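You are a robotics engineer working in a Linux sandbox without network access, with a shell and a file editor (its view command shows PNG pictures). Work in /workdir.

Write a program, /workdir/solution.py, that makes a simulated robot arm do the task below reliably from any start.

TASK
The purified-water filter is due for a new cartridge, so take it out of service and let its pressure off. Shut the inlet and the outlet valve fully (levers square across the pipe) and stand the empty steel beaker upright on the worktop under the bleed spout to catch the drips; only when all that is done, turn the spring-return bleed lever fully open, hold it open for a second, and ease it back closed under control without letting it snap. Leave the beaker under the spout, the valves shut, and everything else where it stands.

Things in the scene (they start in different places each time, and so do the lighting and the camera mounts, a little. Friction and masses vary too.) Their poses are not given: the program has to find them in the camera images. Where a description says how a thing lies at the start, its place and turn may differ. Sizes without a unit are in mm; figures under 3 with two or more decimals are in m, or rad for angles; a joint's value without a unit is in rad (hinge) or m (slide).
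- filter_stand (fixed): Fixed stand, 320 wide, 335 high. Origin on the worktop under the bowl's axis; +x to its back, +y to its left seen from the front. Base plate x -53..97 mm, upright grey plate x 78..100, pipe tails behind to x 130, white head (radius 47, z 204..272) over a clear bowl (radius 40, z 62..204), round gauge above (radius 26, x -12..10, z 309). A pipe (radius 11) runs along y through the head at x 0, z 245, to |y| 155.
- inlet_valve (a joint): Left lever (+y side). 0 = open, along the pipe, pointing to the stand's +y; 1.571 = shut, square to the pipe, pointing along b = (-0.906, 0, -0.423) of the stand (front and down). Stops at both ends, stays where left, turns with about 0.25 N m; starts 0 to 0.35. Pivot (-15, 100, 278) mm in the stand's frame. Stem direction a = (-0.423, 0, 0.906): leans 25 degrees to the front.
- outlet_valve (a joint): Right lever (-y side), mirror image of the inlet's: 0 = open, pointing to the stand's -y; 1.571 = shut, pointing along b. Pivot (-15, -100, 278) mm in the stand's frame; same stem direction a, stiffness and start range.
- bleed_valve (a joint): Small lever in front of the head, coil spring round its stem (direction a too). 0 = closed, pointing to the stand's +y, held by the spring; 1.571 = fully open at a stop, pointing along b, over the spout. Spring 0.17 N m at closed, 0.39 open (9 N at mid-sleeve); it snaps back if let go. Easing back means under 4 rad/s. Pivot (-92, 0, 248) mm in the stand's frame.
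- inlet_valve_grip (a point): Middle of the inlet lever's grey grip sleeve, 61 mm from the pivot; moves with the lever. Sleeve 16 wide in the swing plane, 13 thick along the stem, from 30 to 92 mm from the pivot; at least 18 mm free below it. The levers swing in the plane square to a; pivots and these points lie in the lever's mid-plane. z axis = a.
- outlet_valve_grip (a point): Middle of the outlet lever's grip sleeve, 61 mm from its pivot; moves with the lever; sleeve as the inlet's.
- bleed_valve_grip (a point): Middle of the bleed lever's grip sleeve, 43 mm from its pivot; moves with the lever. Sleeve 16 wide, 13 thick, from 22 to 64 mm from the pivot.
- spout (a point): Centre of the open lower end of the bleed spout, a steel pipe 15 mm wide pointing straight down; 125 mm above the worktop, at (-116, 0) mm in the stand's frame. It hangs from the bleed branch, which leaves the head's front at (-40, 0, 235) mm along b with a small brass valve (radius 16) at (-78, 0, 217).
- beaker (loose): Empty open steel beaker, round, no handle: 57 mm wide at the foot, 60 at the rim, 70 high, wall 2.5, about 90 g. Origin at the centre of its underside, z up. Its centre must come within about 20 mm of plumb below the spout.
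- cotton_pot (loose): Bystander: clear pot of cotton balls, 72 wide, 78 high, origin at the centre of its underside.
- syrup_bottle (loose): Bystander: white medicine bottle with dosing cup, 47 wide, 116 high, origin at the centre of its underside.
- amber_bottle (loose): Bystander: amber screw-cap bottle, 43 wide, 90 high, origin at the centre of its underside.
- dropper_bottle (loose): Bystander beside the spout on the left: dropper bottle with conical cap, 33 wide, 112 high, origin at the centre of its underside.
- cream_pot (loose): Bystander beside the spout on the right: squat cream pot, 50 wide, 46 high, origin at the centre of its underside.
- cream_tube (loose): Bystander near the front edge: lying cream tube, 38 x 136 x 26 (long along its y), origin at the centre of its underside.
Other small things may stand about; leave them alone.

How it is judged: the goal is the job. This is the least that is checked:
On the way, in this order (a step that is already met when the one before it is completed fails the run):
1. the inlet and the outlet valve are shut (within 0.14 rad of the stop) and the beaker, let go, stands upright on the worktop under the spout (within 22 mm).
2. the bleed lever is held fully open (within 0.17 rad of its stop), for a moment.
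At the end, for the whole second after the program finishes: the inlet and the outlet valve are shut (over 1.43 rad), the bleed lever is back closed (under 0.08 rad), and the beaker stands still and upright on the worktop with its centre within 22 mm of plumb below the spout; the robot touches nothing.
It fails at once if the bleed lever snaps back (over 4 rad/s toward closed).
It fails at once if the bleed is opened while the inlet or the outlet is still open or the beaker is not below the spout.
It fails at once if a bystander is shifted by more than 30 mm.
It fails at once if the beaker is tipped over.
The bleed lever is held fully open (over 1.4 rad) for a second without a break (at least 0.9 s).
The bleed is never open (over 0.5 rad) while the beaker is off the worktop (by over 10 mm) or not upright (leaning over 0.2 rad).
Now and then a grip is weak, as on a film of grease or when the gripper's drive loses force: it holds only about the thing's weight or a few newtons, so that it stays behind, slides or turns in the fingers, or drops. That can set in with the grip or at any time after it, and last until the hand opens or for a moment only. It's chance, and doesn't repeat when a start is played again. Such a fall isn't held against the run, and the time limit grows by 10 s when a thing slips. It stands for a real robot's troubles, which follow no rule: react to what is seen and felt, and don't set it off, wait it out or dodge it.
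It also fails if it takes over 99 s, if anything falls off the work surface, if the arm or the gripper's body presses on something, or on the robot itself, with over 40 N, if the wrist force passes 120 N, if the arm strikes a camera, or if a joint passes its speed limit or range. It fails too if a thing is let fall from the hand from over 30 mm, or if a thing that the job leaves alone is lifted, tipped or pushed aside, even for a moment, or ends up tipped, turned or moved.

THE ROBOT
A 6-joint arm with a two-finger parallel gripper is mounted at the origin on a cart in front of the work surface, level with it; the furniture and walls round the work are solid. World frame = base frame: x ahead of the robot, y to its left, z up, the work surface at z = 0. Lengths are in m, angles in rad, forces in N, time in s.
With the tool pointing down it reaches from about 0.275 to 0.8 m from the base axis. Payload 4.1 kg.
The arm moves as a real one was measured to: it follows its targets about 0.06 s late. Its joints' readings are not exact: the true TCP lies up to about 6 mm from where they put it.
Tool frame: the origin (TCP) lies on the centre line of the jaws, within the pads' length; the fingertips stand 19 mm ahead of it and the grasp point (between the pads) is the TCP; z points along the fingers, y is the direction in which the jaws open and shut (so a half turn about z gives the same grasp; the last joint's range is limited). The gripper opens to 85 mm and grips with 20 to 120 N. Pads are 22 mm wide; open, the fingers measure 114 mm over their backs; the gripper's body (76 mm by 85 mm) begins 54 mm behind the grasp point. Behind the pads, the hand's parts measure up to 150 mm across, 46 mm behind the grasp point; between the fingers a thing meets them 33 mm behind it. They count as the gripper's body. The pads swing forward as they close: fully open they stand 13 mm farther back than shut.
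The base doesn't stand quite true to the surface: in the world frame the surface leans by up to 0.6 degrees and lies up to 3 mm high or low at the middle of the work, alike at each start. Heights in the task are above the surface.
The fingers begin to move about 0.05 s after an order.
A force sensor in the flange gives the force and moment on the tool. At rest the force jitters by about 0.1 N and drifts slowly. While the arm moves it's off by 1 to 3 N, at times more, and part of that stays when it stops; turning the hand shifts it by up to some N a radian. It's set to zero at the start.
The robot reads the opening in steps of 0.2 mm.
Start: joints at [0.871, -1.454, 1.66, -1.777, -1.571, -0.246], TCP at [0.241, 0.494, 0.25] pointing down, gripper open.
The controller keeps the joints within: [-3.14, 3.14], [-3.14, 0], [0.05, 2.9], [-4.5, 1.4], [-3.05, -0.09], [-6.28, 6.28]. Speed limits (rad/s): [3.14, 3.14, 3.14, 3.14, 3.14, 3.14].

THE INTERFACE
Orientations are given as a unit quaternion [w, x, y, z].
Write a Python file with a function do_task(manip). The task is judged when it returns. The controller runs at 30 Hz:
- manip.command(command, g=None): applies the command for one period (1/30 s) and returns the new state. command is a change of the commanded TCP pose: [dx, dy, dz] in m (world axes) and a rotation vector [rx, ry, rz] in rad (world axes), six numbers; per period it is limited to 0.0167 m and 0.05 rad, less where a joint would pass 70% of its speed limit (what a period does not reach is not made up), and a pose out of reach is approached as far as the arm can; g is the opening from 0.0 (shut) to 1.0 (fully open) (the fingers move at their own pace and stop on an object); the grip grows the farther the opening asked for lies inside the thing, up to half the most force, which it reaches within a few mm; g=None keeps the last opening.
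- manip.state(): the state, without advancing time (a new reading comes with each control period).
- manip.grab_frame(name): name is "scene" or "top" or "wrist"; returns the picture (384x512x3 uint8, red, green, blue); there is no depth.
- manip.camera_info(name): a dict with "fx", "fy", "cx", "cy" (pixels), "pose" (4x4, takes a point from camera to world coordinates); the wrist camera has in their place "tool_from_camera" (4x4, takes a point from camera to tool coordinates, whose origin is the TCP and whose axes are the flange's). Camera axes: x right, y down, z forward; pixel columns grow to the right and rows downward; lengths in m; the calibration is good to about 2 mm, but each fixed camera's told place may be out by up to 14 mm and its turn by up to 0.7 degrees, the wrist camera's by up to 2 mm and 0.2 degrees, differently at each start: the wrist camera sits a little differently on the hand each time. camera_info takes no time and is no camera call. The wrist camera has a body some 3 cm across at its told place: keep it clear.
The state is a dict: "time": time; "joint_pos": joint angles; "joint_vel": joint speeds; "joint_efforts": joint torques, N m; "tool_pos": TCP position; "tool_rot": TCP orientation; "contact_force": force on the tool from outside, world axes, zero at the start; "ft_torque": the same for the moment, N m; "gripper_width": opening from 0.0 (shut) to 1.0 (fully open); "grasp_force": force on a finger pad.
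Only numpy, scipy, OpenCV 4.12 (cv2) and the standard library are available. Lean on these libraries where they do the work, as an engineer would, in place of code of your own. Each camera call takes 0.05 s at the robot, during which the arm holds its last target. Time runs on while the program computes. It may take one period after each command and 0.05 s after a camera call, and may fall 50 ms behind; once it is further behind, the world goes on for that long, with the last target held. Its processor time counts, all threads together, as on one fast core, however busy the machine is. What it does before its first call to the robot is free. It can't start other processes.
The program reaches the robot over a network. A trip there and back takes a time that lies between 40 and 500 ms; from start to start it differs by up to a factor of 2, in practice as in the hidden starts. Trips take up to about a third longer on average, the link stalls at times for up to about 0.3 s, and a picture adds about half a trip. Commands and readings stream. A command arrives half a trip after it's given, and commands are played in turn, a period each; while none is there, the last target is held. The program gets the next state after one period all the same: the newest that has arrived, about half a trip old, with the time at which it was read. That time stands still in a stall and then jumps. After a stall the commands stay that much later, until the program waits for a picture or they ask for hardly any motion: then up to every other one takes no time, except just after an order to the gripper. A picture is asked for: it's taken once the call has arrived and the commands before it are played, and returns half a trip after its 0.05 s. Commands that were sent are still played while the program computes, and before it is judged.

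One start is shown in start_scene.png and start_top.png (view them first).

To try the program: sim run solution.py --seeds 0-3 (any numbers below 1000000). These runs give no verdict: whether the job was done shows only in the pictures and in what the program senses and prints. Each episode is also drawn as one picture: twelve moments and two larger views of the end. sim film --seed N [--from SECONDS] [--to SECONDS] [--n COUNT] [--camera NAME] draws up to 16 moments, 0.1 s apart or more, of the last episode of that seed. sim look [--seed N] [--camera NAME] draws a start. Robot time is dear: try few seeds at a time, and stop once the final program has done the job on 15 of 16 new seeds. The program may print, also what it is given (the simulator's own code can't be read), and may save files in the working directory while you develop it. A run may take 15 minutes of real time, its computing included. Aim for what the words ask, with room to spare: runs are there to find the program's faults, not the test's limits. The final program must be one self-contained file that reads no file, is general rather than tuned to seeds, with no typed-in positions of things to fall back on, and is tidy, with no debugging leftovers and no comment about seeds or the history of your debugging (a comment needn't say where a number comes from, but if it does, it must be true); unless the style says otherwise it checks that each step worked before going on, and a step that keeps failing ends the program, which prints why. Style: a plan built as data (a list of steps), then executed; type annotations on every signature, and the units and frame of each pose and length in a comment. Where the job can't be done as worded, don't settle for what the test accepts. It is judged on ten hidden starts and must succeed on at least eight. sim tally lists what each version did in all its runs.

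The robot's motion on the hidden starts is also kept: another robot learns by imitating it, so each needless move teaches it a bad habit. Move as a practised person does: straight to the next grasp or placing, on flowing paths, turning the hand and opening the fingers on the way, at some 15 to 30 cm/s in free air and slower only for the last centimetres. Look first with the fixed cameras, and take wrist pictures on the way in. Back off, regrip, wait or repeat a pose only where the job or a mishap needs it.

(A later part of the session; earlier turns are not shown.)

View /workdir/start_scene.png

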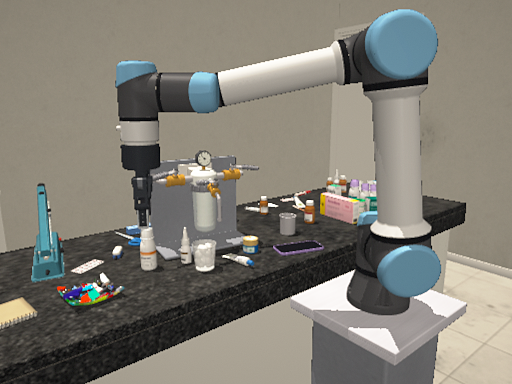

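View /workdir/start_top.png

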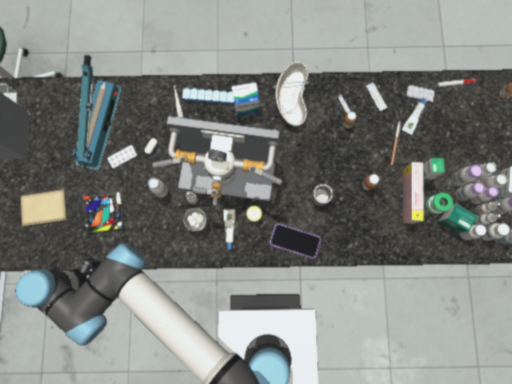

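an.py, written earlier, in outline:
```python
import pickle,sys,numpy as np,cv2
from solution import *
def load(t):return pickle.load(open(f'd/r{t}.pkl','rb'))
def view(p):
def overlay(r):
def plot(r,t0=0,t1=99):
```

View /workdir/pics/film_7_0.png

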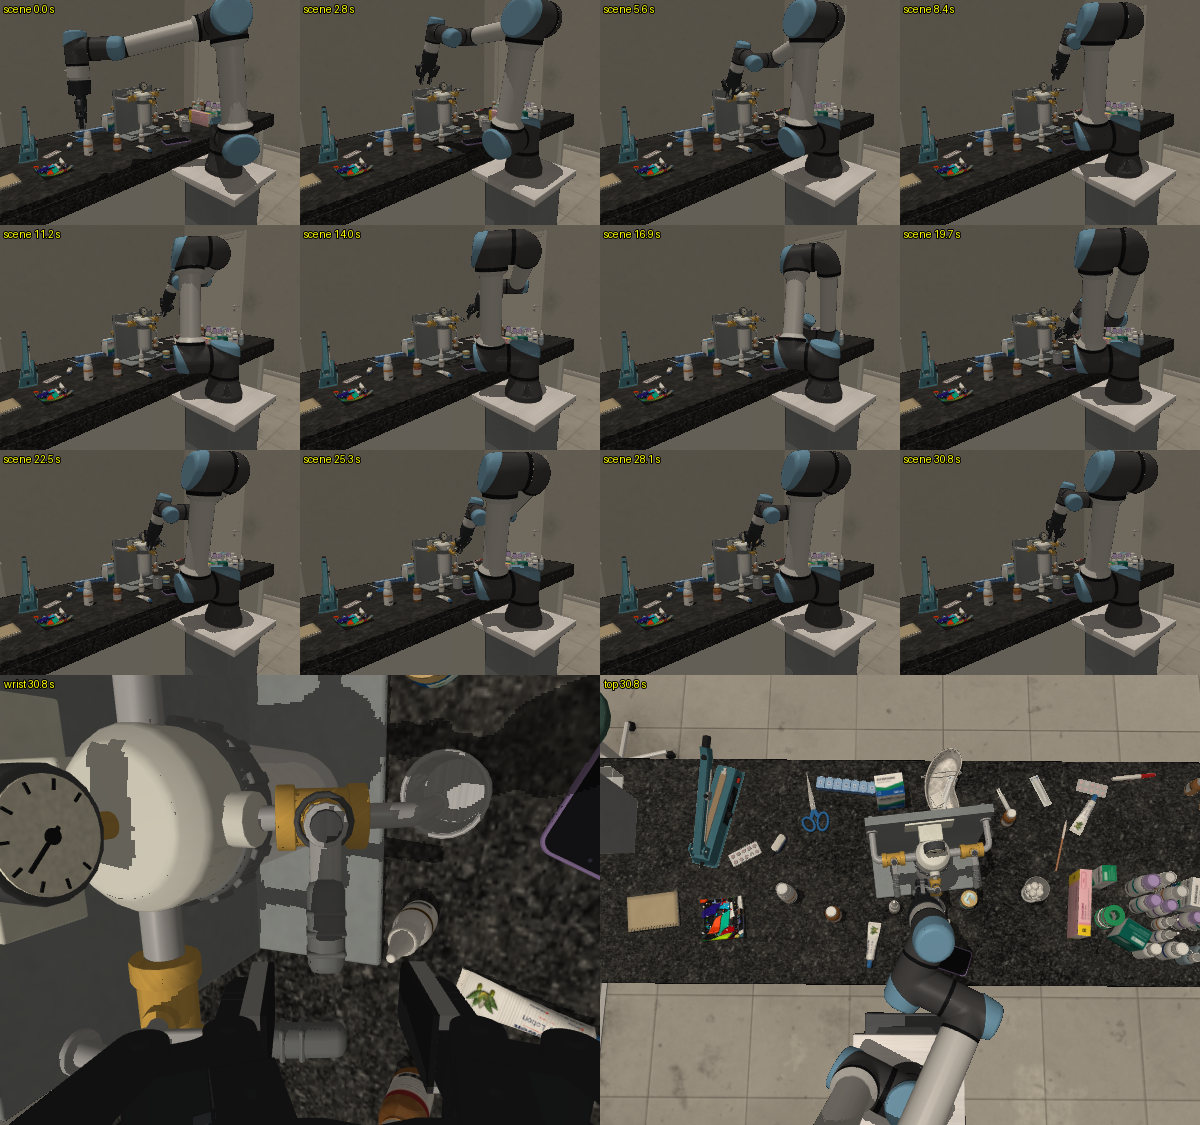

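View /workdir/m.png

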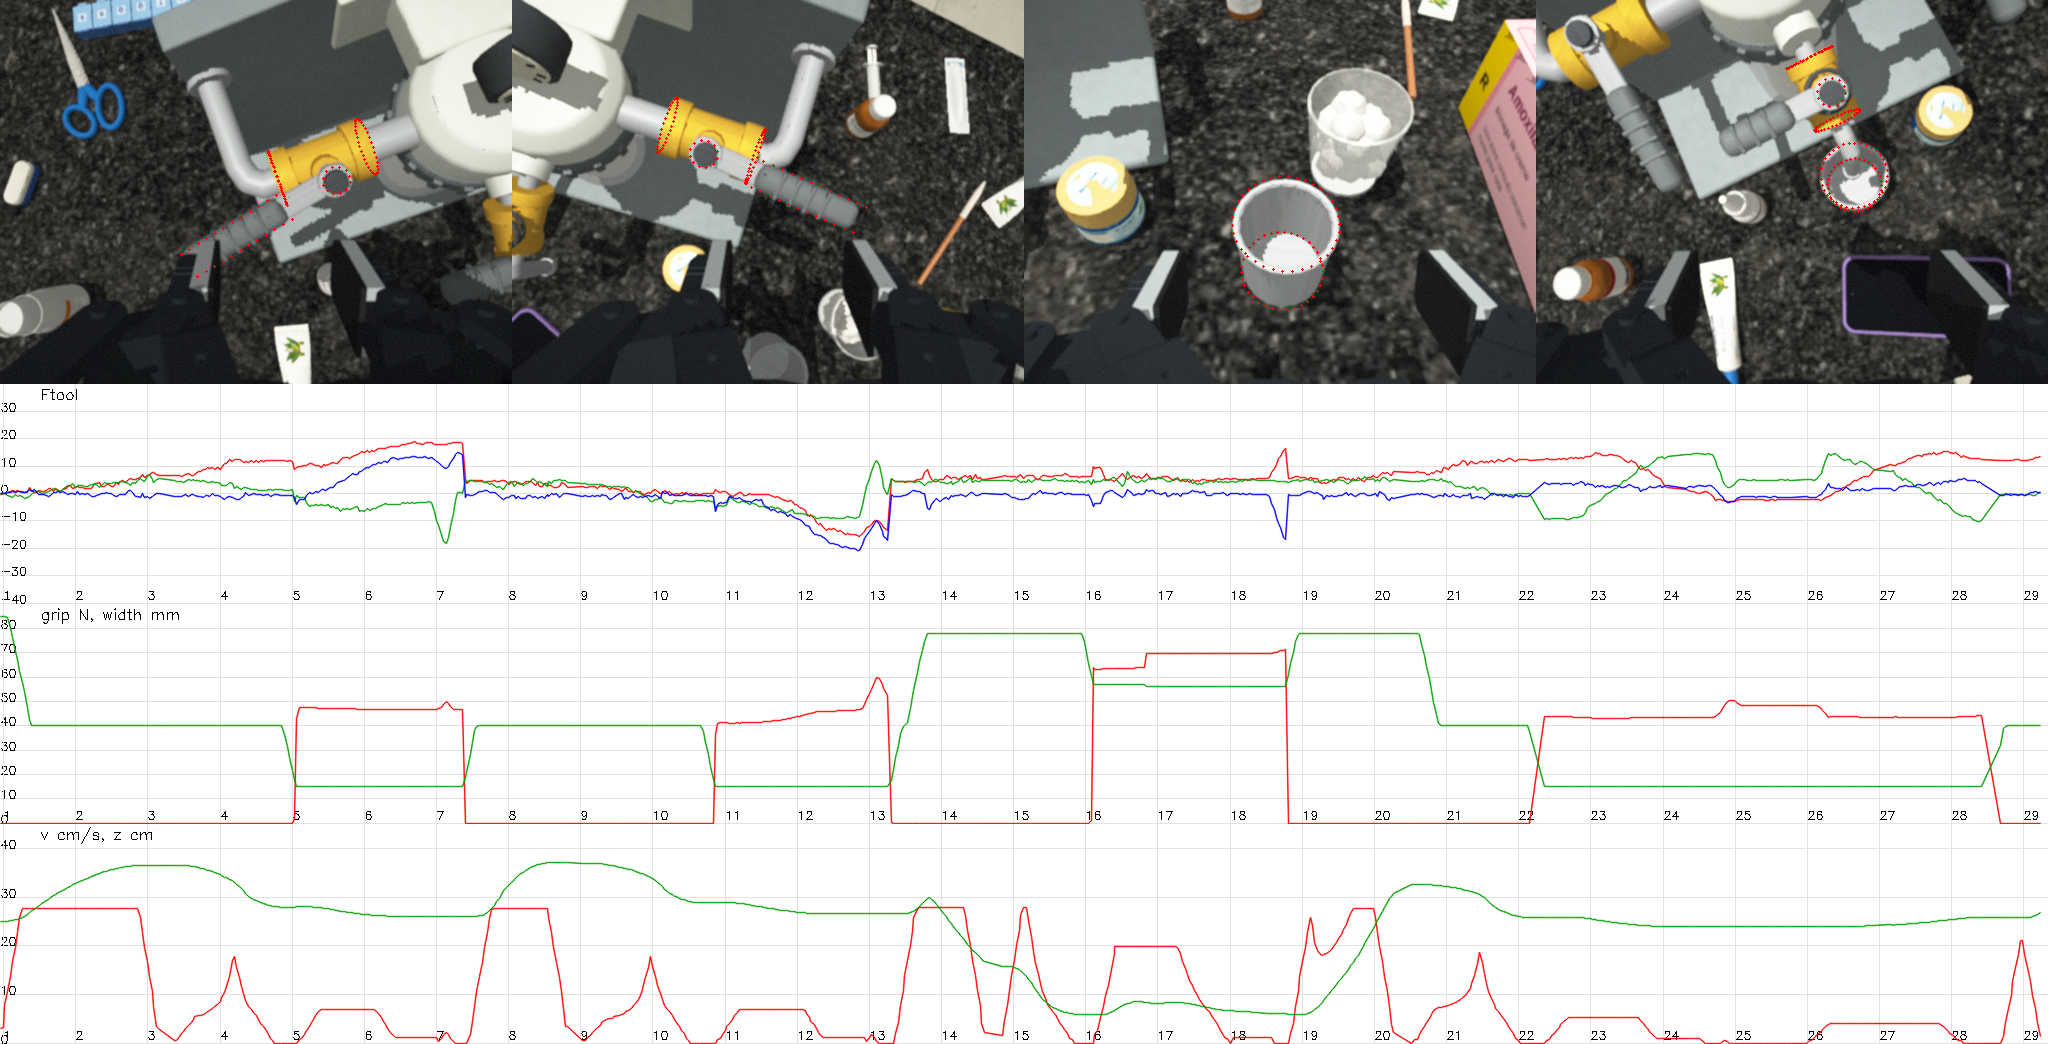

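```bash
cd /workdir; sim film --seed 0 --from 13.6 --to 15.1 --n 16 --camera wrist; python - <<'E'
from an import *
np.set_printoptions(precision=1,suppress=True,linewidth=200)
r=load(28171)
for c,g,s in r['log']:
    if 13.4<s['time']<14.1 or 15.9<s['time']<16.5: print(round(s['time'],2),s['tool_pos']*1e3,s['contact_force'],s['ft_torque']*100,round(s['gripper_width']*85,1))
E
```

```text
picture: /workdir/pics/part_0_0.png
13.43 [ 554.4 -160.3  265.6] [ 3.8 -4.   2.9] [-17.7  52.1 -11. ] 36.8
13.47 [ 554.4 -160.2  265.6] [ 4.  -4.   2.6] [-17.5  51.1 -10.5] 39.6
13.49 [ 554.4 -160.2  265.7] [ 3.9 -4.   2.3] [-17.5  53.7 -11.3] 39.9
13.53 [ 554.2 -160.2  266. ] [ 4.3 -3.9  2.1] [-15.9  54.2 -10.3] 41.4
13.57 [ 553.5 -160.3  267.2] [ 4.4 -3.9  1.4] [-16.2  53.7 -12.1] 47.0
13.6 [ 552.5 -160.4  269.2] [ 4.9 -4.   1. ] [-16.1  52.3 -10.5] 51.9
13.62 [ 551.8 -160.5  270.6] [ 4.8 -3.7  0.7] [-17.7  49.3 -11. ] 54.3
13.67 [ 549.2 -160.8  276.2] [ 5.4 -3.7  1.5] [-14.4  50.1 -10. ] 61.6
13.7 [ 546.7 -161.2  281. ] [ 5.3 -4.   1.3] [-13.6  47.4  -9.8] 66.4
13.73 [ 543.6 -161.9  286.6] [ 5.4 -3.3  2.2] [-9.5 41.2 -9.6] 71.1
13.76 [ 540.6 -163.   291.1] [ 7.  -2.4  3.3] [ 4.7 18.6 -4.4] 74.5
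13.8 [ 533.9 -166.7  297.3] [ 6.  -3.5  8.8] [ 7.8  3.  -2.5] 77.7
13.83 [ 527.6 -171.5  298.3] [ 3.7 -4.2  8.1] [-4.9 24.2 -6.2] 78.0
13.87 [ 521.4 -176.8  295.5] [ 3.  -3.9  5.8] [-13.2  49.   -8.3] 78.0
13.9 [ 515.5 -182.2  290.3] [ 3.  -5.1  4.3] [-12.1  60.8 -13.2] 78.0
13.93 [ 510.1 -187.5  284.4] [ 3.1 -4.9  3.7] [-15.1  65.9 -12.6] 78.0
13.97 [ 505.1 -192.7  278.1] [ 3.2 -4.3  5. ] [-13.9  64.2 -12.7] 78.0
13.99 [ 501.5 -196.5  273.4] [ 3.2 -4.1  5.2] [-10.6  68.1 -13.6] 78.0
14.03 [ 495.7 -202.9  265.5] [ 3.5 -3.9  4.2] [-13.1  67.7 -12.9] 78.0
14.07 [ 491.1 -208.   259.1] [ 4.7 -3.5  4.7] [-12.2  70.5 -14.9] 78.0
15.91 [ 475.7 -298.9   58.4] [ 3.3 -4.5  4.8] [  4.6 101.5 -16. ] 78.0
15.93 [ 475.8 -298.9   58.3] [ 3.4 -4.6  4.9] [  8.2 102.2 -15. ] 78.0
15.97 [ 475.8 -298.9   58.2] [ 3.2 -4.5  4.9] [  5.5 102.3 -15.4] 74.5
16.01 [ 475.8 -298.9   58.2] [ 3.2 -4.6  5.1] [  7.  100.7 -12.8] 70.1
16.04 [ 475.8 -298.9   58.3] [ 3.2 -4.9  5.1] [  6.4 100.7 -14.6] 65.4
16.07 [ 475.8 -298.9   58.3] [ 1.7 -3.6  6.4] [35.9 86.  19.7] 60.7
16.11 [ 476.  -299.    58.7] [ 2.5 -5.5 10.4] [ -5.3  19.2 -20.6] 57.1
16.12 [ 476.  -299.    58.7] [ 3.  -4.4  9.2] [13.2 23.   0.8] 57.1
16.17 [ 476.  -299.    58.7] [ 3.1 -4.5  9.8] [ 4.5 13.6 -6.8] 57.1
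16.21 [ 476.  -299.    58.8] [ 3.1 -4.7  9.5] [  2.7  12.1 -10.6] 57.1
16.24 [ 476.  -299.    58.8] [ 3.6 -5.3  5.6] [ -2.   86.1 -19.5] 56.9
16.27 [ 475.8 -298.9   59.1] [ 3.3 -5.1  3.5] [  8.5 126.2 -15. ] 56.9
16.31 [ 475.7 -298.8   60. ] [ 3.2 -5.6  3.3] [  7.8 127.3 -16.6] 56.9
16.34 [ 475.7 -298.7   61.7] [ 3.7 -5.7  3.2] [  6.5 129.8 -18.4] 56.9
16.38 [ 475.6 -298.4   64.1] [ 3.2 -6.   2.9] [  3.8 129.  -19.7] 56.9
16.4 [ 475.5 -297.9   66.5] [ 2.7 -6.2  3.2] [  2.5 127.7 -20.2] 56.9
16.4 [ 475.5 -297.9   66.5] [ 2.7 -6.2  3.2] [  2.5 127.7 -20.2] 56.9
16.4 [ 475.5 -297.9   66.5] [ 2.7 -6.2  3.2] [  2.5 127.7 -20.2] 56.9
```

View /workdir/pics/part_0_0.png

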